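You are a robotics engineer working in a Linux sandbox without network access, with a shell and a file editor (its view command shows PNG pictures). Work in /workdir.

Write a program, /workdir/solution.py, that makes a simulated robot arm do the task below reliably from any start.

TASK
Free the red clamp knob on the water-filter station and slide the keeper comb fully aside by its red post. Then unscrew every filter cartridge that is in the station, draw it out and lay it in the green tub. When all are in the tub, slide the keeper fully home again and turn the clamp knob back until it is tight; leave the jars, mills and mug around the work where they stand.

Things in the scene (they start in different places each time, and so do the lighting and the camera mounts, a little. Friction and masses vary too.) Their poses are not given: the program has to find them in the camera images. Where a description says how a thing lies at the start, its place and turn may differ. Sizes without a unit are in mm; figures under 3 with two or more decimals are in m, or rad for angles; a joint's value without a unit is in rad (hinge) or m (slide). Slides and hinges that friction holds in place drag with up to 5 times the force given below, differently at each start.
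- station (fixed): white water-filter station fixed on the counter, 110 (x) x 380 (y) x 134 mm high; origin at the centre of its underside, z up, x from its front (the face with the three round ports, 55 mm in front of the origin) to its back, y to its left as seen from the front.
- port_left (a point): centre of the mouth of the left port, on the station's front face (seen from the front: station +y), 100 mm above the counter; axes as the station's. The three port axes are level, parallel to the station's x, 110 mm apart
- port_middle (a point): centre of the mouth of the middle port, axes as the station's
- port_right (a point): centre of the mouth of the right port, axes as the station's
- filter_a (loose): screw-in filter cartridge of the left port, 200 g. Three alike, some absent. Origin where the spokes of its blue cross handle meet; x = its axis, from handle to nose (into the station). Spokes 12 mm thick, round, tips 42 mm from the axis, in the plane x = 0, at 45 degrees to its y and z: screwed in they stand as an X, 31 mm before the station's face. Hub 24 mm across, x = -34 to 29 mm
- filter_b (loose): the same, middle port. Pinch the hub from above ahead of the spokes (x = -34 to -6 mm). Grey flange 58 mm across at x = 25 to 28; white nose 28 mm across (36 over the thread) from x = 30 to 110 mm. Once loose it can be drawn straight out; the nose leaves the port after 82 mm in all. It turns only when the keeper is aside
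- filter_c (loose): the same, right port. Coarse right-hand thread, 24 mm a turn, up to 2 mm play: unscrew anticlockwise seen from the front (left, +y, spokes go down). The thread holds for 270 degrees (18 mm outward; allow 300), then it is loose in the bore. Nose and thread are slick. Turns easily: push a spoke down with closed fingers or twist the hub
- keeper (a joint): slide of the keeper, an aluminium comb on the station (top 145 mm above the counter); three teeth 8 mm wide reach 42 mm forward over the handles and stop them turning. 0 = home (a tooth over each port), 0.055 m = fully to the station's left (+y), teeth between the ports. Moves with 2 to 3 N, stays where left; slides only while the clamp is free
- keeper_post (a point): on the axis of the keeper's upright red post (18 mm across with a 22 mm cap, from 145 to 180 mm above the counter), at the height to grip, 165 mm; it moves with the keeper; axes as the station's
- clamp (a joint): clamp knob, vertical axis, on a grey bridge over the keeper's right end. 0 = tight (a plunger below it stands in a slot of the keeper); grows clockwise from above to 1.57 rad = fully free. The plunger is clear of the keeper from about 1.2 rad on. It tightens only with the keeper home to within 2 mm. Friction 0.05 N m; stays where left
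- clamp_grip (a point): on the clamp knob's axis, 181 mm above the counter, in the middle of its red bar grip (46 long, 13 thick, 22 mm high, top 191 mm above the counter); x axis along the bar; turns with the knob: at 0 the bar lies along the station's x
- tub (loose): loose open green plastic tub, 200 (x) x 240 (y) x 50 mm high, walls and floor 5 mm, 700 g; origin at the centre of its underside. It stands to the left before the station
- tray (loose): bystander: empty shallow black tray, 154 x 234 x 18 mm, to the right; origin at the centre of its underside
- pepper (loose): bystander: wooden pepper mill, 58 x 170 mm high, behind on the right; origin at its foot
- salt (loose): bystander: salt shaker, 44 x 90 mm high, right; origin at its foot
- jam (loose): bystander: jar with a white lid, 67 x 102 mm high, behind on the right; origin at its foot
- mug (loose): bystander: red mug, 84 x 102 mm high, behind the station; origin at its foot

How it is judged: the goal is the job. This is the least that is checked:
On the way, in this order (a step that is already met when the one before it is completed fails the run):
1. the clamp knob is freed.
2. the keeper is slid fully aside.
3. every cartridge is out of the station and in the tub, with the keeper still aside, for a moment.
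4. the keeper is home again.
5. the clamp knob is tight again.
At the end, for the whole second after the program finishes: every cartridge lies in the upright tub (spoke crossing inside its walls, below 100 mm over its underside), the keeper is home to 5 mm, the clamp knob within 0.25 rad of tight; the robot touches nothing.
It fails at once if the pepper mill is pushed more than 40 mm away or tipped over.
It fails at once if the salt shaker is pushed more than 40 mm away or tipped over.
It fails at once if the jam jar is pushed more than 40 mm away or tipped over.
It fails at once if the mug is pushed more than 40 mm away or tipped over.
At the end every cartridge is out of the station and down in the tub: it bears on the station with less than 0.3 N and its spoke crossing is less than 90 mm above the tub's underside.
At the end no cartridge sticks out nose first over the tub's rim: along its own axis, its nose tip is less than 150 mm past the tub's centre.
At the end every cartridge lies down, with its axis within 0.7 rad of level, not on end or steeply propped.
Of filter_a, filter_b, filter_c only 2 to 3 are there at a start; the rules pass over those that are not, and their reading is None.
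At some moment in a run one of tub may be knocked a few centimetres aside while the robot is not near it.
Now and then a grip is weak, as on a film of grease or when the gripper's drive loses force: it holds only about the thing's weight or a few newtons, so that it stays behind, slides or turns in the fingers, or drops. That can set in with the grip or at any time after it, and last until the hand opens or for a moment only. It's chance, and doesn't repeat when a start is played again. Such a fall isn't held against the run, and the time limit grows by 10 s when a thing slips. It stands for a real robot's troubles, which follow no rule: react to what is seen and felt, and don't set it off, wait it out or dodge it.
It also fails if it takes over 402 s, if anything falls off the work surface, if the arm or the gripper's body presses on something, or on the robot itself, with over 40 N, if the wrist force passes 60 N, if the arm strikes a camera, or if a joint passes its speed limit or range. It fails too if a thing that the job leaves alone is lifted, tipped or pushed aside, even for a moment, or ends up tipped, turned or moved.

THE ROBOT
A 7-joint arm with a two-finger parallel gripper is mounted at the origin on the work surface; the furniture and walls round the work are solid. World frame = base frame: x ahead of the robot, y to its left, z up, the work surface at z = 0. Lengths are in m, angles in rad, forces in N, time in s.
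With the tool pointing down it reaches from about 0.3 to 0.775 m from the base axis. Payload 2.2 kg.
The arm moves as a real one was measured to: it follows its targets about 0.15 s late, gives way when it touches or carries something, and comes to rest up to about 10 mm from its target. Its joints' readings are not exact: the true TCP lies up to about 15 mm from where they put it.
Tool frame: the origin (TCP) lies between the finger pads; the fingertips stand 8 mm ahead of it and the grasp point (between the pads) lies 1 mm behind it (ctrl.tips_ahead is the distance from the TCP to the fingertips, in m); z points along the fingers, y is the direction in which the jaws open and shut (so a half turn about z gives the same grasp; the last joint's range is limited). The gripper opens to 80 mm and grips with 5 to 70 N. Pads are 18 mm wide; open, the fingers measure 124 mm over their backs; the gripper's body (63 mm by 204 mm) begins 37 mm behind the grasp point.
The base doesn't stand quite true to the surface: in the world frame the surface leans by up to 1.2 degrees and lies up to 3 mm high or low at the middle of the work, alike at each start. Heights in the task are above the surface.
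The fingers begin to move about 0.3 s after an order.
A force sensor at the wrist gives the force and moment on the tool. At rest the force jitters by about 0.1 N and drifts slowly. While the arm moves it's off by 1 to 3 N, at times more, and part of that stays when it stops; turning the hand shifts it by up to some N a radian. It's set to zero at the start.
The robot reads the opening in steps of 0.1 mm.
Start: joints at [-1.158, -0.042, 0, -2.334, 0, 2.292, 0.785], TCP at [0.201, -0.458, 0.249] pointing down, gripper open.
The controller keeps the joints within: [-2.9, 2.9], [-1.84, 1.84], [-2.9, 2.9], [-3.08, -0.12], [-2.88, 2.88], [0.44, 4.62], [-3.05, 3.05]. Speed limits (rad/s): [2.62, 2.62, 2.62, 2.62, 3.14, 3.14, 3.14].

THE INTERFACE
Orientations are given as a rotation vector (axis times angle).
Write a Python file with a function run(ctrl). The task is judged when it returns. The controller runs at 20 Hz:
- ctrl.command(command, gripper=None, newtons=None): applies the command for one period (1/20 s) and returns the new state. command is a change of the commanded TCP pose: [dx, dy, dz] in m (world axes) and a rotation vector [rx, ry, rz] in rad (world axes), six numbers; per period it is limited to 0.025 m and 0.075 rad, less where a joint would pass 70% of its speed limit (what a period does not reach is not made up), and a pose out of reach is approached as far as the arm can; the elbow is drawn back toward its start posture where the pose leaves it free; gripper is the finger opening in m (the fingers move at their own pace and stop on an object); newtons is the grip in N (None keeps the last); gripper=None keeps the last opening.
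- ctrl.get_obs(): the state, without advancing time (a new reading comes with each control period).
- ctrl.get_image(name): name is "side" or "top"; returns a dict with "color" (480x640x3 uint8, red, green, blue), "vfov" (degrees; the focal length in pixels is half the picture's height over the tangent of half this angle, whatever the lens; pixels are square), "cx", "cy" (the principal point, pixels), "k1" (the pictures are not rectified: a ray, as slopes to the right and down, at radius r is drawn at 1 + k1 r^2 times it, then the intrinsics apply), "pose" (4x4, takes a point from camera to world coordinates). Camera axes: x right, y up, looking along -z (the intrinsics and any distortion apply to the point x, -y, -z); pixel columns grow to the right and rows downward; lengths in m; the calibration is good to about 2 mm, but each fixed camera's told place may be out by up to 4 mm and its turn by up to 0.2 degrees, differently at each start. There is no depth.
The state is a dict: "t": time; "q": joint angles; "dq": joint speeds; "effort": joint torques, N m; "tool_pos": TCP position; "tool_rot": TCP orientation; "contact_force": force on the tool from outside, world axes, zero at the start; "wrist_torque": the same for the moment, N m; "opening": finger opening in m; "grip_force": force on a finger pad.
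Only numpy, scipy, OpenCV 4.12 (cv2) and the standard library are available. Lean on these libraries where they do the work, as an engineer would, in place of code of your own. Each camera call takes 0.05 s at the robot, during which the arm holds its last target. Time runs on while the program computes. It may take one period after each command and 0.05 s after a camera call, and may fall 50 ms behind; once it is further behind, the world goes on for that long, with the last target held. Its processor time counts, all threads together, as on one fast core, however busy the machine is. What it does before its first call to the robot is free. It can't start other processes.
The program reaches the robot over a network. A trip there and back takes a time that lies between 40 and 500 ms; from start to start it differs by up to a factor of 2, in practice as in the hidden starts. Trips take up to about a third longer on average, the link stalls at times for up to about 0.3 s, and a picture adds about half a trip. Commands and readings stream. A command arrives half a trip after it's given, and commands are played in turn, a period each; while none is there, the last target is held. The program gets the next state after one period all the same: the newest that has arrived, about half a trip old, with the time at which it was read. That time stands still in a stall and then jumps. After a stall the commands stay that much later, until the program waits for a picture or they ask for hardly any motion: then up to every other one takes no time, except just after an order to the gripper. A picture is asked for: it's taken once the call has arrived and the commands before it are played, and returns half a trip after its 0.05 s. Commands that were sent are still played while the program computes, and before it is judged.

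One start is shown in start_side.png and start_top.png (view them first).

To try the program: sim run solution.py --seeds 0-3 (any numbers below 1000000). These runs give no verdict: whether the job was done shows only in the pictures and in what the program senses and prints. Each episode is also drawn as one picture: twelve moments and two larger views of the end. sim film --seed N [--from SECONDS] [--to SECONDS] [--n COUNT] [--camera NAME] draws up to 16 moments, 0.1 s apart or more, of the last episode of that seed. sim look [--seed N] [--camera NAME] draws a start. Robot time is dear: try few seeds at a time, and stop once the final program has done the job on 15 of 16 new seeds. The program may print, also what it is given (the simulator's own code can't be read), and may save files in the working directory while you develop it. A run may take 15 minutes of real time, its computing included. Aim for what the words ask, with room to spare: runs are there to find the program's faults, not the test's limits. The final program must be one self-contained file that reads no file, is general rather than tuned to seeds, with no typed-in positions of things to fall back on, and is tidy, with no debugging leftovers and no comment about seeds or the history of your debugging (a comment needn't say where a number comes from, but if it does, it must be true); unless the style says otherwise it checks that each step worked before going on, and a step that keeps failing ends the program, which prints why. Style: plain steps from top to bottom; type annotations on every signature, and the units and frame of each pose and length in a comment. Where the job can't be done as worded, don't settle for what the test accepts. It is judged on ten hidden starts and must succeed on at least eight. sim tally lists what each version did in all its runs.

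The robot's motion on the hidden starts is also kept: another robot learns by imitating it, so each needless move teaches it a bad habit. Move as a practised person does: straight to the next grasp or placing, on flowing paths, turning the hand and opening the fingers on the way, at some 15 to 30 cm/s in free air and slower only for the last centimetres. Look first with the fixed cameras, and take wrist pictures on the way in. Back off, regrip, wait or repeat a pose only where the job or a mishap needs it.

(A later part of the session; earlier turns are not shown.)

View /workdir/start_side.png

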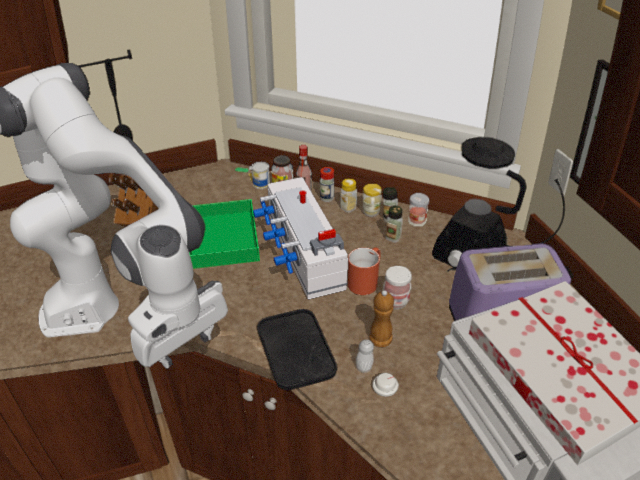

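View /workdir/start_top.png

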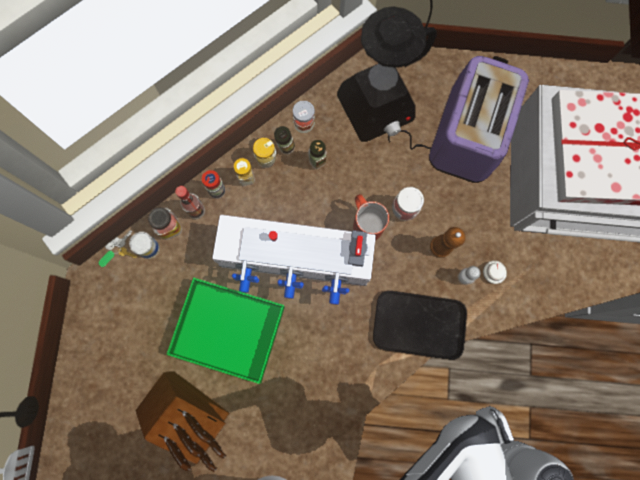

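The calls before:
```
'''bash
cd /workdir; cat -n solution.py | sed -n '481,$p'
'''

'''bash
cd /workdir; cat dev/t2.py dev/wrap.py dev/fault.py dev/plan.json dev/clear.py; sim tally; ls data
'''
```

```text
   481	
   482	    def open(self, width: float) -> None:
   483	        """Order the fingers to a width (m); they move while the arm does."""
   484	        self.spread = width
   485	        self.grip = (width, self.grip[1])
   486	
   487	    def release(self, width: float) -> None:
   488	        """Open to a width (m) and wait until the fingers start to let go."""
   489	        held = self.opening
   490	        self.open(max(width, min(held + 0.012, 0.08)))
   491	        self.wait(1.0, lambda: self.opening > held + 0.001)
   492	
   493	    def squeeze(self, newtons: float) -> None:
   494	        """Order the fingers shut."""
   495	        self.grip = (0.0, newtons)
   496	
   497	    def close(self, newtons: float) -> float:
   498	        """Shut the fingers, letting the hand centre itself on what they find. Returns its width (m)."""
   499	
   500	        def shut() -> bool:
   501	            if self.state["grip_force"] > 3:
   502	                self.give_way()
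   503	            return self.opening < self.spread - 0.003 and np.ptp(self.recent("opening", 3)) < 0.0003
   504	
   505	        self.squeeze(newtons)
   506	        self.wait(2.5, shut)
   507	        return self.opening
   508	
   509	    def look(self, camera: str) -> Image:
   510	        """Finish the move under way and take a picture."""
   511	        while not np.allclose(self.goal, self.aim, atol=0.001):
   512	            self.step()
   513	        image = self.ctrl.get_image(camera)
   514	        self.state = self.ctrl.get_obs()
   515	        return image
   516	
   517	
   518	# ---------------------------------------------------------------- knob and keeper
   519	
   520	def holds_bar(arm: Arm) -> bool:
   521	    """The pads lie flat on the knob's 13 mm bar, so the bar points the way the hand does."""
   522	    return 0.011 < arm.opening < 0.0145
   523	
   524	
   525	def twist_knob(arm: Arm, scene: Scene, yaw: float) -> bool:
   526	    """Turn the gripped knob to a yaw (rad, station frame). True if it got there."""
   527	    for _ in range(TRIES):
   528	        end = scene.station.yaw + yaw
   529	        for angle in np.linspace(arm.aim[3], end, round(abs(end - arm.aim[3]) / TURN_RATE / DT) + 2)[1:]:
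   530	            arm.aim[3] = angle
   531	            arm.step()
   532	            arm.give_way()
   533	        arm.wait(1.0, lambda: arm.give_way() or abs(arm.yaw - end) < 0.08)
   534	        if holds_bar(arm):
   535	            return abs(arm.yaw - end) < 0.13
   536	        print("the knob slipped: gripping it again")
   537	        arm.release(0.075)
   538	        arm.move(scene.pose(scene.station, KNOB_X, KNOB_Y, KNOB_BASE_Z + TIPS + 0.004, -np.pi / 4), 0.05)
   539	        arm.close(40)
   540	    return False
   541	
   542	
   543	def free_knob(arm: Arm, scene: Scene) -> None:
   544	    """Turn the knob free. Touching and gripping it tells where the station is in the arm frame."""
   545	    station = scene.station
   546	    seated = KNOB_BASE_Z + TIPS  # m, TCP height with the fingertips on the knob's base
   547	    arm.open(0.038)
   548	    arm.move(scene.pose(station, KNOB_X - 0.03, KNOB_Y - 0.02, seated + 0.06), 0.28)
   549	    arm.move(scene.pose(station, KNOB_X, KNOB_Y, seated + 0.045), 0.12)
   550	    arm.move(scene.pose(station, KNOB_X, KNOB_Y, seated + 0.022), 0.07)
   551	    if not arm.touch_down(3.5, (scene.pose(station, KNOB_X, KNOB_Y, seated - 0.03), 0.028)):
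   552	        raise Failure("the fingers did not find the knob")
   553	    scene.shift[2] = arm.position[2] - seated
   554	    arm.move(above(arm.aim, 0.004), 0.05)
   555	
   556	    for _ in range(TRIES):
   557	        width = arm.close(30)
   558	        if holds_bar(arm):
   559	            break
   560	        print("the fingers missed the knob's bar")
   561	        scene.shift[2] += -0.021 if width < 0.011 else 0.006  # they stood on the bar, or beside the base
   562	        arm.release(0.07)
   563	        arm.wait(0.5)
   564	        arm.move(scene.pose(station, KNOB_X, KNOB_Y, seated + 0.004), 0.05)
   565	    else:
   566	        raise Failure("the knob's bar could not be gripped")
   567	    off_y = scene.locate(station, arm.position)[1] - KNOB_Y  # m, station frame
   568	    scene.shift += station.world([0, off_y, 0]) - station.origin
   569	
   570	    if not twist_knob(arm, scene, -np.pi / 2 - 0.04):
   571	        raise Failure("the knob does not turn free")
   572	    off_x = scene.locate(station, arm.position)[0] - KNOB_X  # m, station frame
   573	    scene.shift += station.world([off_x, 0, 0]) - station.origin
   574	    arm.release(0.044)
   575	    arm.move(scene.pose(station, KNOB_X, KNOB_Y, seated + 0.042, -np.pi / 2), 0.15)
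   576	
   577	
   578	def tighten_knob(arm: Arm, scene: Scene) -> bool:
   579	    """Turn the knob back. If it does not get tight, leave it free and return False."""
   580	    grip = scene.pose(scene.station, KNOB_X, KNOB_Y, KNOB_BASE_Z + TIPS + 0.004, -np.pi / 2)
   581	    arm.move(above(grip, 0.04))
   582	    arm.move(grip, 0.08)
   583	    arm.close(40)
   584	    tight = twist_knob(arm, scene, 0.05)
   585	    if not tight:
   586	        twist_knob(arm, scene, -np.pi / 2)
   587	    arm.release(0.044)
   588	    arm.move(above(arm.aim, 0.05), 0.15)
   589	    return tight
   590	
   591	
   592	def reach_post(arm: Arm, scene: Scene, gauge: bool = False) -> None:
   593	    """Put the open fingers round the post. To gauge is to touch the keeper, for the counter's rise."""
   594	    station, y = scene.station, POST_Y + scene.keeper
   595	    seated = KEEPER_TOP_Z + TIPS  # m, TCP height with the fingertips on the keeper
   596	    over = scene.pose(station, POST_X, y, POST_Z + 0.05)
   597	    arm.open(0.044)
   598	    if arm.aim[2] < over[2] - 0.02:  # be up to height by half way
   599	        arm.move(np.r_[(arm.aim[:2] + over[:2]) / 2, over[2], (arm.aim[3:] + over[3:]) / 2])
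   600	    arm.move(over)
   601	    if gauge:
   602	        arm.move(scene.pose(station, POST_X, y, seated + 0.012), 0.1)
   603	        if not arm.touch_down(3.5, (scene.pose(station, POST_X, y, seated - 0.02), 0.028)):
   604	            raise Failure("the fingers did not find the keeper")
   605	        scene.rise = np.clip((scene.locate(station, arm.position)[2] - seated) / (y - KNOB_Y), -0.035, 0.035)
   606	        arm.move(above(arm.aim, 0.006), 0.05)
   607	    else:
   608	        arm.move(scene.pose(station, POST_X, y, POST_Z), 0.1)
   609	
   610	
   611	def slide_keeper(arm: Arm, scene: Scene, end: float) -> None:
   612	    """With the fingers round the post, push the keeper against its stop at end (m aside)."""
   613	    station = scene.station
   614	    way = 1.0 if end > 0 else -1.0
   615	    forward = station.world([0, way, 0]) - station.origin
   616	
   617	    def at_stop() -> bool:
   618	        travel = np.ptp(arm.recent("tool_pos", 4) @ forward)
   619	        push = -arm.state["contact_force"] @ forward
   620	        near = way * (scene.locate(station, arm.position)[1] - POST_Y - end) > -0.008
   621	        return push > 24 or (near and push > 8 and travel < 0.0008)
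   622	
   623	    for _ in range(TRIES):
   624	        arm.close(60)
   625	        height = scene.locate(station, arm.aim[:3])[2]  # m, station frame
   626	        if not arm.move(scene.pose(station, POST_X, POST_Y + end, height), 0.07, at_stop):
   627	            beyond = scene.pose(station, POST_X, POST_Y + end + way * 0.04, height)
   628	            arm.move(beyond, 0.04, at_stop) or arm.wait(0.5, at_stop)
   629	        stopped = at_stop()
   630	        arm.stop()
   631	        loose = max(arm.opening - 0.018, 0) / 2  # m by which the post trails the TCP
   632	        scene.keeper = scene.locate(station, arm.position)[1] - POST_Y - way * loose
   633	        done = stopped and 0.015 < arm.opening < 0.024 and abs(scene.keeper - end) < 0.007
   634	        arm.release(0.044)
   635	        if done:
   636	            scene.shift += 0.5 * (scene.keeper - end) * way * forward
   637	            scene.keeper = end
   638	            arm.move(scene.pose(station, POST_X, POST_Y + end, POST_Z + 0.045), 0.15)
   639	            return
   640	        print("the keeper is not at its stop: gripping the post again")
   641	        arm.move(scene.pose(station, POST_X, POST_Y + np.clip(scene.keeper, 0, KEEPER_TRAVEL), POST_Z), 0.05)
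   642	    raise Failure("the keeper does not slide to its stop")
   643	
   644	
   645	# ---------------------------------------------------------------- cartridges
   646	
   647	# Fingertip paths across the handle: m to the left of its axis, m above it, speed in m/s.
   648	# The shut fingers act as one tooth of a rack, and stay between the keeper's teeth.
   649	PRESS = ((0.009, 0.033, 0.10), (0.016, 0.020, 0.05), (0.022, 0.005, 0.05))  # lays the X's upper left spoke level
   650	OVER = ((0.025, 0.042, 0.15), (0.013, 0.052, 0.15), (-0.020, 0.052, 0.15), (-0.030, 0.043, 0.11), (-0.030, 0.026, 0.08))
   651	QUARTER = ((0.0, 0.025, 0.09), (0.025, 0.023, 0.09), (0.026, 0.003, 0.06))  # lays the upright spoke level
   652	EIGHTH = ((-0.008, 0.027, 0.07), (0.009, 0.027, 0.06))  # leaves an X, on which the cartridge lies without rolling
   653	
   654	
   655	def unscrew(arm: Arm, scene: Scene, cartridge: Cartridge) -> None:
   656	    """Wind the cartridge out of its thread with the shut fingers, and open them above its hub."""
   657	    station = scene.station
   658	    out = max(SPOKES_X - station.local(cartridge.frame.origin)[0], 0.0)  # m it has come out
   659	
   660	    def tips_at(left: float, up: float) -> Array:
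   661	        x = SPOKES_X - min(out, UNSCREWED) + 0.002
   662	        return scene.pose(station, x, cartridge.port_y + left, AXIS_Z + up + TIPS)
   663	
   664	    def sweep(path: tuple[tuple[float, float, float], ...]) -> None:
   665	        for left, up, speed in path:
   666	            arm.move(tips_at(left, up), speed)
   667	
   668	    arm.squeeze(30)
   669	    arm.move(tips_at(0.010, np.clip(scene.locate(station, arm.aim[:3])[2] - AXIS_Z - 0.02, 0.065, 0.09)))
   670	    sweep(PRESS)
   671	    for _ in range(int(np.ceil((UNSCREWED - 0.0035 - out) / QUARTER_TURN))):
   672	        arm.wait(0.15)
   673	        out += QUARTER_TURN
   674	        sweep(OVER + QUARTER)
   675	    arm.wait(0.15)
   676	    out = UNSCREWED
   677	    sweep(OVER + EIGHTH)
   678	    cartridge.frame.origin = station.world([SPOKES_X - UNSCREWED, cartridge.port_y, AXIS_Z])
   679	    cartridge.unscrewed = True
   680	
   681	    # The loose cartridge is slick: the fingers leave its spokes upwards, so as not to drag it.
   682	    arm.wait(0.1)
   683	    arm.move(tips_at(0.002, 0.038), 0.08)
   684	    arm.open(0.046)
   685	    arm.move(scene.pose(cartridge.frame, PINCH_X, 0.0, 0.044), 0.07)
   686	
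   687	
   688	def pinch(arm: Arm, scene: Scene, cartridge: Cartridge, approach: bool) -> float:
   689	    """Grip the hub ahead of the spokes. Returns by how much (rad) the nose hangs below square to the hand."""
   690	    lean = float(np.clip(cartridge.slope, -0.3, 0.45)) if cartridge.port_y is None else 0.0
   691	    grip = scene.pose(Frame(cartridge.along(PINCH_X), cartridge.frame.yaw), 0, 0, 0.001, lean=lean)
   692	    if approach:
   693	        arm.open(0.05)
   694	        arm.move(above(grip, max(0.21 - grip[2], 0.1)))
   695	        arm.move(above(grip, 0.06), 0.15)
   696	        if arm.touch_down(7.0, (grip, 0.06)) and arm.position[2] > grip[2] + 0.012:
   697	            raise Mishap("something is in the way of the hub")
   698	    else:
   699	        arm.move(grip, 0.08)
   700	    if not 0.019 < arm.close(65) < 0.03:
   701	        raise Mishap("the fingers missed the hub")
   702	    return cartridge.slope - lean
   703	
   704	
   705	def check_hold(arm: Arm) -> None:
   706	    """The hub must still be between the pads."""
   707	    if arm.opening < 0.018:
   708	        raise Mishap("the cartridge slipped out of the fingers")
   709	
   710	
   711	def draw_out(arm: Arm, scene: Scene, cartridge: Cartridge) -> None:
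   712	    """Pull the pinched cartridge straight out of its port, gently until it is seen to come."""
   713	    station = scene.station
   714	    start = scene.locate(station, arm.position)  # m, station frame
   715	
   716	    def comes() -> bool:
   717	        if arm.recent("grip_force", 2).max() < 20:
   718	            arm.stop()
   719	            raise Mishap("the grip on the hub is too weak")
   720	        return start[0] - scene.locate(station, arm.position)[0] > 0.007
   721	
   722	    first = scene.pose(station, start[0] - 0.03, start[1], AXIS_Z + 0.003)
   723	    if not (arm.move(first, 0.04, comes) or arm.wait(1.0, comes)):
   724	        arm.stop()
   725	        cartridge.unscrewed = False
   726	        raise Mishap("the thread still holds")
   727	    clear = SPOKES_X + PINCH_X - 0.082 - 0.022  # m, station frame: the nose is 22 mm out of the port
   728	    arm.move(scene.pose(station, min(clear, start[0] - 0.03), cartridge.port_y, AXIS_Z + 0.006), 0.14,
   729	             lambda: check_hold(arm))
   730	
   731	
   732	def free_slot(scene: Scene) -> tuple[float, float]:
   733	    """Where (m, tub frame) to put the next spoke crossing: from left to right, staggered so the spokes interleave."""
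   734	    count = len(scene.laid) + len(scene.waiting)
   735	    edge = 0.066 if count > 2 or any(abs(axis[0, 1] - axis[1, 1]) > 0.01 for axis in scene.laid) else 0.045
   736	    options = np.linspace(edge, -edge, 13)
   737	    taken = np.array([np.linspace(*axis[:, 1], 8) for axis in scene.laid] + [np.ones(8)]).ravel()
   738	    room = np.minimum(np.abs(options[:, None] - taken).min(axis=1), 2 * edge / max(count - 1, 1) - 0.001)
   739	    return -0.031 - 0.010 * len(scene.laid), options[np.argmax(room)]
   740	
   741	
   742	def track_tub(arm: Arm, scene: Scene, side: Image) -> None:
   743	    """Find the tub anew with both cameras, unless the side picture shows clearly that it has not moved."""
   744	    seen = find_tub([side], scene.tub)
   745	    moved = np.linalg.norm(seen.origin - scene.tub.origin) > 0.009 or abs(seen.yaw - scene.tub.yaw) > 0.05
   746	    if moved or colour_mask(side, "green").sum() < 1800:
   747	        scene.tub = find_tub([arm.look("top"), side], scene.tub)
   748	
   749	
   750	def check_level(arm: Arm, scene: Scene, side: Image) -> None:
   751	    """The white nose must be seen ahead of the hand."""
   752	    hand = Frame(scene.station.world(scene.locate(scene.station, arm.position)), arm.yaw)
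   753	    nose = hand.world([[x - PINCH_X, 0, -0.004] for x in (0.07, 0.08, 0.09)])
   754	    check_hold(arm)
   755	    if shows(side, "white", nose, 6).max() < 0.12:
   756	        raise Mishap("the cartridge has turned in the fingers")
   757	
   758	
   759	def lay(arm: Arm, scene: Scene, droop: float) -> None:
   760	    """Carry the cartridge to the tub and set it down nose first. droop is what pinch() returned."""
   761	    station = scene.station
   762	    x, y = free_slot(scene)
   763	    rest = np.median(arm.recent("wrist_torque", 5)[:, 2])
   764	
   765	    def check_carry() -> None:
   766	        check_hold(arm)
   767	        if np.abs(arm.recent("wrist_torque", 3)[:, 2] - rest).min() > 0.15:
   768	            arm.stop()
   769	            raise Mishap("the nose caught on something")
   770	
   771	    for last_try in (False, True):
   772	        # Close to the base the hand leans further, which keeps the wrist above the knife block.
   773	        reach = np.linalg.norm(scene.tub.world([0, y, 0]))
   774	        lean = float(np.interp(reach, [0.41, 0.55], [0.36, 0.18])) - min(droop, 0.1)
   775	        height = max(0.019 + (NOSE_X - PINCH_X) * np.sin(lean + droop), 0.041)  # m, TCP as the nose lands
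   776	        down = scene.pose(scene.tub, x + PINCH_X, y, height, lean=lean)
   777	        if not last_try:
   778	            here = scene.locate(station, arm.aim[:3])  # m, station frame
   779	            nose = station.local(scene.tub.world([x + NOSE_X, y, 0]))  # m, station frame
   780	            if nose[0] > FACE_X - 0.02 and here[1] < 0.19:  # the nose must first get past the station's left end
   781	                arm.move(scene.pose(station, here[0], 0.23, here[2] + 0.01, lean=0.3 * lean), 0.22, check_carry)
   782	            over = above(down, 0.07)
   783	            over[4] = 0.7 * lean
   784	            arm.move(over, 0.22, check_carry)
   785	        arm.move(above(down, 0.055), 0.12)
   786	        if not arm.touch_down(3.5, (above(down, 0.008), 0.08), (above(down, -0.009), 0.035)):
   787	            break
   788	        if arm.position[2] < down[2] + 0.025:
   789	            break
   790	        if last_try:
   791	            raise Mishap("the cartridge does not go down into the tub")
   792	        print("the cartridge met something above the tub's floor")
   793	        arm.move(above(arm.aim, 0.015), 0.08)
   794	        track_tub(arm, scene, arm.look("side"))
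   795	        x, y = -0.041, y - 0.008 * np.sign(y)
   796	    check_hold(arm)
   797	    arm.release(0.036)
   798	    scene.laid.append(np.array([[x, y, 0.037], [x + NOSE_X, y, 0.02]]))
   799	    rise = above(arm.aim, 0.0)
   800	    rise[2], rise[4] = scene.pose(scene.tub, x, y, 0.16)[2], 0.7 * lean
   801	    arm.move(rise, 0.2)
   802	
   803	
   804	def let_go(arm: Arm, scene: Scene) -> None:
   805	    """After a mishap: set down what still hangs in the fingers, and rise clear of everything."""
   806	    x, _, z = scene.locate(scene.station, arm.position)
   807	    if arm.grip[0] == 0 and arm.opening > 0.015:
   808	        if x < SPOKES_X + PINCH_X - 0.08:
   809	            arm.touch_down(5.0, (above(arm.aim, min(0.06 - z, 0)), 0.06))
   810	        arm.release(0.046)
   811	    rise = above(arm.aim, max(0.23 - scene.locate(scene.station, arm.aim[:3])[2], 0))
   812	    arm.wait(0.4)
   813	    arm.move(rise, 0.15)
   814	
   815	
   816	def survey(arm: Arm, scene: Scene) -> None:
   817	    """Move out of the cameras' way and sort the cartridges into those that lie well in the tub and the rest."""
   818	    count = len(scene.waiting) + len(scene.laid)
   819	    arm.move(LOOKOUT, 0.28)
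   820	    top, side = arm.look("top"), arm.look("side")
   821	    scene.tub = find_tub([top], find_tub([top, side], scene.tub))
   822	    keeper = find_keeper(top, scene.station)
   823	    scene.keeper = scene.keeper if keeper is None else keeper
   824	    cartridges = find_cartridges(top, side, count)
   825	    if len(cartridges) < count:
   826	        raise Failure("a cartridge is out of sight")
   827	
   828	    unscrewed = [c.port_y for c in scene.waiting if c.unscrewed]
   829	    scene.waiting, scene.laid = [], []
   830	    for cartridge in cartridges:
   831	        x, y, z = scene.station.local(cartridge.frame.origin)
   832	        port_y = min(PORTS_Y, key=lambda port: abs(port - y))
   833	        axis = scene.tub.local(cartridge.along([0, NOSE_X]))
   834	        if x > SPOKES_X - 0.082 and abs(y - port_y) < 0.02 and z > 0.065:
   835	            height = AXIS_Z if x > SPOKES_X - 0.035 else min(z, AXIS_Z)
   836	            x = scene.station.local(unproject(top, project(top, cartridge.frame.origin), height))[0, 0]
   837	            frame = Frame(scene.station.world([x, port_y, height]), scene.station.yaw)
   838	            loose = SPOKES_X - x > UNSCREWED + (-0.004 if port_y in unscrewed else 0.005)
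   839	            scene.waiting.append(Cartridge(frame, port_y=port_y, unscrewed=loose))
   840	        elif (np.abs(axis[:, :2]) < [0.103, 0.123]).all() and z < 0.075 and abs(cartridge.slope) < 0.5:
   841	            scene.laid.append(axis)
   842	        else:
   843	            if z < 0.05:
   844	                cartridge.frame.origin[2] = 0.035  # it rests on its spokes
   845	            scene.waiting.append(cartridge)
   846	    scene.waiting.sort(key=lambda c: -1.0 if c.port_y is None else -c.port_y)
   847	
   848	
   849	def move_cartridge(arm: Arm, scene: Scene, cartridge: Cartridge) -> None:
   850	    """Bring one cartridge into the tub, from its port or from where it fell."""
   851	    if cartridge.port_y is None:
   852	        droop = pinch(arm, scene, cartridge, approach=True)
   853	        turn = abs(arm.aim[3] - scene.tub.yaw)
   854	        lifted = above(arm.aim, 0.0)
   855	        lifted[2] = 0.15 if turn < 0.8 else 0.23
   856	        arm.move(lifted, 0.15, lambda: check_hold(arm))
   857	        if turn >= 0.8:
   858	            arm.move(scene.pose(scene.tub, -0.05, 0, 0.22, lean=0.1), 0.2, lambda: check_hold(arm))
   859	    else:
   860	        approach = cartridge.unscrewed
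   861	        if not cartridge.unscrewed:
   862	            unscrew(arm, scene, cartridge)
   863	        droop = pinch(arm, scene, cartridge, approach)
   864	        draw_out(arm, scene, cartridge)
   865	        side = arm.look("side")
   866	        check_level(arm, scene, side)
   867	        track_tub(arm, scene, side)
   868	    lay(arm, scene, droop)
   869	
   870	
   871	def check_tub(arm: Arm, scene: Scene) -> None:
   872	    """Every handle and every nose must be seen where it was laid, by one camera or the other."""
   873	    handles, tips = np.transpose(scene.laid, (1, 0, 2))  # m, tub frame
   874	    images, seen = [], np.zeros(len(handles), bool)
   875	    for camera in ("side", "top"):
   876	        images.append(arm.look(camera))
   877	        tub = find_tub(images, scene.tub)
   878	        handle_seen = shows(images[-1], "blue", tub.world(handles), 8) > 0.25
   879	        nose_seen = shows(images[-1], "white", tub.world(0.35 * handles + 0.65 * tips), 8) > 0.2
   880	        seen |= handle_seen & nose_seen
   881	        if seen.all():
   882	            return
   883	    raise Mishap("a cartridge is not where it was laid")
   884	
   885	
   886	def empty_station(arm: Arm, scene: Scene) -> None:
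   887	    """Move all cartridges into the tub, and end with the fingers round the keeper's post."""
   888	    for _ in range(MISHAPS):
   889	        try:
   890	            if scene.keeper < KEEPER_TRAVEL - 0.005:
   891	                reach_post(arm, scene)
   892	                slide_keeper(arm, scene, KEEPER_TRAVEL)
   893	            surveyed = not scene.waiting
   894	            while scene.waiting:
   895	                move_cartridge(arm, scene, scene.waiting[0])
   896	                scene.waiting.pop(0)
   897	            reach_post(arm, scene)
   898	            arm.squeeze(60)
   899	            if not surveyed:
   900	                check_tub(arm, scene)
   901	            return
   902	        except Mishap as mishap:
   903	            print(f"{mishap}: taking a new look")
   904	            let_go(arm, scene)
   905	            survey(arm, scene)
   906	    raise Failure("the cartridges keep going astray")
   907	
   908	
   909	def lock_station(arm: Arm, scene: Scene) -> None:
   910	    """With the fingers round the post, slide the keeper home and tighten the knob."""
   911	    for _ in range(TRIES):
   912	        slide_keeper(arm, scene, 0.0)
   913	        if tighten_knob(arm, scene):
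   914	            return
   915	        print("the knob did not get tight: pushing the keeper home again")
   916	        reach_post(arm, scene)
   917	    raise Failure("the knob does not get tight")
   918	
   919	
   920	def run(ctrl: Any) -> None:
   921	    """Do the job."""
   922	    arm = Arm(ctrl)
   923	    try:
   924	        top = arm.look("top")
   925	        station, cartridges = find_station(top)
   926	        scene = Scene(station, find_tub([top]), cartridges)
   927	
   928	        free_knob(arm, scene)
   929	        reach_post(arm, scene, gauge=True)
   930	        slide_keeper(arm, scene, KEEPER_TRAVEL)
   931	        empty_station(arm, scene)
   932	        lock_station(arm, scene)
   933	        print(f"done: {len(scene.laid)} cartridges in the tub, keeper home, knob tight")
   934	    except (Failure, Mishap) as reason:
   935	        print(f"stopped: {reason}")
   936	    arm.wait(0.4)
```

```text
import pickle,sys,time,numpy as np,cv2
sys.path.insert(0,'.');import solution as S
np.set_printoptions(precision=3,suppress=True,linewidth=170);o=[]
for f in sys.argv[1:]:
    L,I=pickle.load(open(f,'rb'));V=[i for i in I if i['tag']=='survey']
    for top,side in zip(V[::2],V[1::2]):
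        s=top['scene'];sc=S.Scene(S.Frame(*s['st']),S.Frame(*s['tub']),[]);t0=time.process_time()
        sc.tub=S.find_tub([top],S.find_tub([top,side],sc.tub));mid=[0,0,.03]
        d=S.project(side,S.find_tub([side],sc.tub).world(mid))-S.project(side,sc.tub.world(mid));side=dict(side,cx=side['cx']+d[0],cy=side['cy']+d[1])
        H=S.find_handles(top,side,3);free=[h for h in H if not(sc.station.local(h)[0]>-.135 and h[2]>.075)]
        C=S.fit_cartridges([top,side],free,sc);print(f,d,round(time.process_time()-t0,2),[sc.station.local(h) for h in H])
        for c in C: print('    ',c.frame.origin,round(c.frame.yaw,2),round(c.slope,2))
        row=[]
        for im in(top,side):
            u=S.project(im,np.mean(free,0)).astype(int)-[90,70] if im is top else S.project(im,np.mean(free,0)).astype(int)-[90,70];u=np.maximum(u,0)
            v=cv2.resize(im['color'][u[1]:u[1]+140,u[0]:u[0]+180,::-1],None,fx=2.5,fy=2.5,interpolation=cv2.INTER_CUBIC)
            for c in C:
                p=((S.project(im,c.along([-.034,0,.11]))-u+.3)*2.5).astype(int);cv2.line(v,p[0],p[2],(0,0,255),1);cv2.circle(v,p[1],3,(0,255,255),-1)
            row.append(v)
        o.append(np.hstack(row))
if len(o)%2:o.append(o[0]*0)
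cv2.imwrite('dev/e.png',np.vstack([np.hstack(o[i:i+2]) for i in range(0,len(o),2)]))
import pickle,time,sys,glob,traceback,numpy as np,os,json
np.set_printoptions(precision=4,suppress=True)
class W:
    tips_ahead=.008
    def __init__(s,c): s.c=c;s.log=[];s.ims=[];s.arm=None;s.tag='';s.fault=None;s.scene=None;s.marks=[]
    def get_obs(s): return s.c.get_obs()
    def command(s,cmd,g=None,n=None):
        if s.fault: g,n=s.fault(s,g,n)
        o=s.c.command(cmd,g,n);a=s.arm
        s.log.append(dict(o,goal=a.goal.copy(),sent=a.sent_position.copy(),srot=a.sent_attitude.as_rotvec(),g=g,play=a.sliding.copy(),tag=s.tag));return o
    def get_image(s,n):
        im=s.c.get_image(n);sc=s.scene;s.ims.append(dict(im,name=n,tag=s.tag,k=len(s.log),obs=s.c.get_obs(),scene=sc and dict(st=(sc.station.origin,sc.station.yaw),tub=(sc.tub.origin,sc.tub.yaw),shift=sc.shift.copy(),rise=sc.rise,laid=list(sc.laid))));return im
def run(ctrl,fault=None,hook=None):
    w=W(ctrl);w.fault=fault;m=type(sys)('sol');sys.modules['sol']=m
    exec(compile(open('/workdir/solution.py').read(),'solution.py','exec'),m.__dict__)
    if hook: hook(m,w)
    i0=m.Arm.__init__
    def init(a,c): i0(a,c);w.arm=a
    m.Arm.__init__=init
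    def trace(n):
        f=getattr(m,n)
        def g(arm,scene,*a,**k):
            w.scene=scene;old=w.tag;w.tag=n;k0=len(w.log);w.marks.append(n)
            try: return f(arm,scene,*a,**k)
            finally:
                w.tag=old;F=max([np.linalg.norm(l['contact_force']) for l in w.log[k0:]]+[0]);x=''
                if n in('pinch',): x=f'at {scene.locate(scene.station,arm.position)*1e3} open {arm.opening*1e3:.1f}'
                if n in('free_knob','slide_keeper'): x=f'shift {scene.shift*1e3} rise {scene.rise:.4f}'
                if n=='twist_knob': x=f'yaw {arm.yaw-scene.station.yaw:.3f} open {arm.opening*1e3:.1f}'
                if n=='survey': x=' '.join(f'[{scene.station.local(c.frame.origin).round(3)} y{c.frame.yaw:.2f} s{c.slope:.2f} {c.port_y} {c.unscrewed}]' for c in scene.waiting)+f' laid {[l.round(3).tolist() for l in scene.laid]} keeper {scene.keeper:.4f}'
                print(f'  {n} {k0*.05:.1f}-{len(w.log)*.05:.1f} F{F:.0f} {x}')
        setattr(m,n,g)
    for n in 'free_knob twist_knob slide_keeper unscrew pinch draw_out lay let_go survey check_tub tighten_knob'.split(): trace(n)
    try: m.run(w)
    except Exception: print(traceback.format_exc())
    finally:
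        try: w.tag='end';w.get_image('top');w.get_image('side')
        finally: fn=f'/workdir/data/run{int(time.time()*100)%10**8}.pkl';print(fn);pickle.dump((w.log,w.ims),open(fn,'wb'))
import sys,numpy as np,json;sys.path.insert(0,'/workdir/dev')
import wrap
def run(ctrl):
    plan=json.load(open('/workdir/dev/plan.json'));st={'tag':None,'k':0,'weak':None,'done':set()}
    def fault(w,g,n):
        if w.tag!=st['tag']: st['tag']=w.tag;st['k']=0
        st['k']+=1
        for i,(tag,nth,k,kind,dur) in enumerate(plan):
            if i not in st['done'] and w.tag==tag and w.marks.count(tag)==nth and st['k']>=k:
                st['done'].add(i);print('  FAULT',plan[i])
                if kind=='tub':
                    t=w.scene.tub;d=t.world(dur+[0])-t.origin;st['shift']=d
                else: st['weak']=[kind,dur]
        if st['weak']:
            if (g or 0)>0 or st['weak'][1]<=0: st['weak']=None
            else:
                st['weak'][1]-=1
                return (0.04,n) if st['weak'][0]=='drop' else (g,5)
        return g,n
    def hook(m,w):
        lay=m.lay;cnt=[0]
        def l2(arm,scene,*a):
            cnt[0]+=1
            for tag,nth,k,kind,d in plan:
                if tag=='pre' and nth==cnt[0]: print('  FAULT tub',d);scene.tub=m.Frame(scene.tub.world(d+[0]),scene.tub.yaw)
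            return lay(arm,scene,*a)
        m.lay=l2;fs=m.find_station
        def f2(top):
            s,c=fs(top)
            for tag,nth,k,kind,d in plan:
                if tag=='cam':
                    o=np.array(d+[0]);s.origin=s.origin+o
                    for x in c: x.frame.origin=x.frame.origin+o
            return s,c
        m.find_station=f2
    wrap.run(ctrl,fault,hook)
[["twist_knob",1,2,"weak",999],["slide_keeper",1,12,"weak",999],["draw_out",1,22,"weak",999],["lay",2,12,"drop",10],["twist_knob",2,8,"weak",999]]
import pickle,sys,numpy as np
from scipy.spatial import ConvexHull
from kin import DH
np.set_printoptions(precision=3,suppress=True,linewidth=170)
V=np.array([(0.257,0.208,0.226),(0.296,0.273,0.093),(0.295,0.275,0),(0.201,0.11,0.138),(0.22,0.13,0)]);V=np.r_[V,V+[-.092,.05,0]]
h=ConvexHull(V);rng=np.random.default_rng(0);B=np.concatenate([rng.dirichlet([.5]*3,600)@V[s] for s in h.simplices])
K=np.concatenate([np.linspace(a,b,10) for a,b in (((.225,.17,.21),(.18,.085,.31)),((.17,.215,.21),(.13,.148,.29)))])
from scipy.spatial import cKDTree
tB,tK=cKDTree(B),cKDTree(K)
def frames(q):
    T=np.eye(4);o=[]
    for (a,d,al),t in zip(DH,q):
        ca,sa,c,s=float(al==0),al,np.cos(t),np.sin(t);T=T@np.array([[c,-s,0,a],[s*ca,c*ca,-sa,-d*sa],[s*sa,c*sa,ca,d*ca],[0,0,0,1]]);o.append(T)
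    return o
caps=[((0,-.01,0),(0,.085,0),.052),((0,.09,0),(0,.07,-.14),.042),((0,.03,-.17),(0,0,-.35),.06)]
P=np.concatenate([np.linspace(a,b,7) for a,b,r in caps]);R=np.repeat([c[2] for c in caps],7)
def clear(q):
    T=frames(q)[4];W=P@T[:3,:3].T+T[:3,3]-[0,-.005,.006];d=tB.query(W)[0]-R;return d.min(),d.argmin(),(tK.query(W)[0]-R-.012).min()
if __name__=='__main__':
  for f in sys.argv[1:]:
    L,I=pickle.load(open(f,'rb'));c=np.array([clear(l['q']) for l in L[::2]]);i=c[:,0].argmin();print(f,'block',c[i,:2],L[2*i]['tag'],L[2*i]['tool_pos'],L[2*i]['goal'][3:],'knives',c[:,2].min().round(3))
    if len(sys.argv)==2:
        for l in L[-16:]: print(l['t'],l['tool_pos'],l['goal'][:3],np.array(clear(l['q'])),l['effort'][:5])
version 1, dev/probe.py: 6 runs, on seeds 0-5; peak wrist force 0 N, highest fall 0 mm, largest shift of a thing to be left alone 0 mm
version 2, dev/dyn.py: 1 runs, on seeds 4; peak wrist force 13 N, highest fall 0 mm, largest shift of a thing to be left alone 0 mm
version 3, dev/wrap.py: 2 runs, on seeds 3; peak wrist force 46 N, highest fall 1 mm, largest shift of a thing to be left alone 0 mm
version 4, dev/wrap.py: 6 runs, on seeds 2-3; peak wrist force 35 N, highest fall 25 mm, largest shift of a thing to be left alone 0 mm
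version 5, dev/exp.py: 1 runs, on seeds 3; peak wrist force 29 N, highest fall 0 mm, largest shift of a thing to be left alone 0 mm
version 6, dev/wrap.py: 8 runs, on seeds 2-3,6-11; peak wrist force 25 N, highest fall 4 mm, largest shift of a thing to be left alone 0 mm
version 7, dev/fault.py: 3 runs, on seeds 6-7; peak wrist force 33 N, highest fall 65 mm, largest shift of a thing to be left alone 1 mm
The program as it stands hasn't run.
dyn.pkl
run22550570.pkl
run22567953.pkl
run22608550.pkl
run22608558.pkl
run22628898.pkl
run22634618.pkl
run22659105.pkl
run22689059.pkl
run22693817.pkl
run22714769.pkl
run22718139.pkl
run22737260.pkl
run22737826.pkl
run22738038.pkl
run22738133.pkl
run22747087.pkl
run22748778.pkl
run22783697.pkl
run22805421.pkl
start0_15348.pkl
start1_15416.pkl
start2_15636.pkl
start3_15686.pkl
start4_22015.pkl
start5_22234.pkl
```

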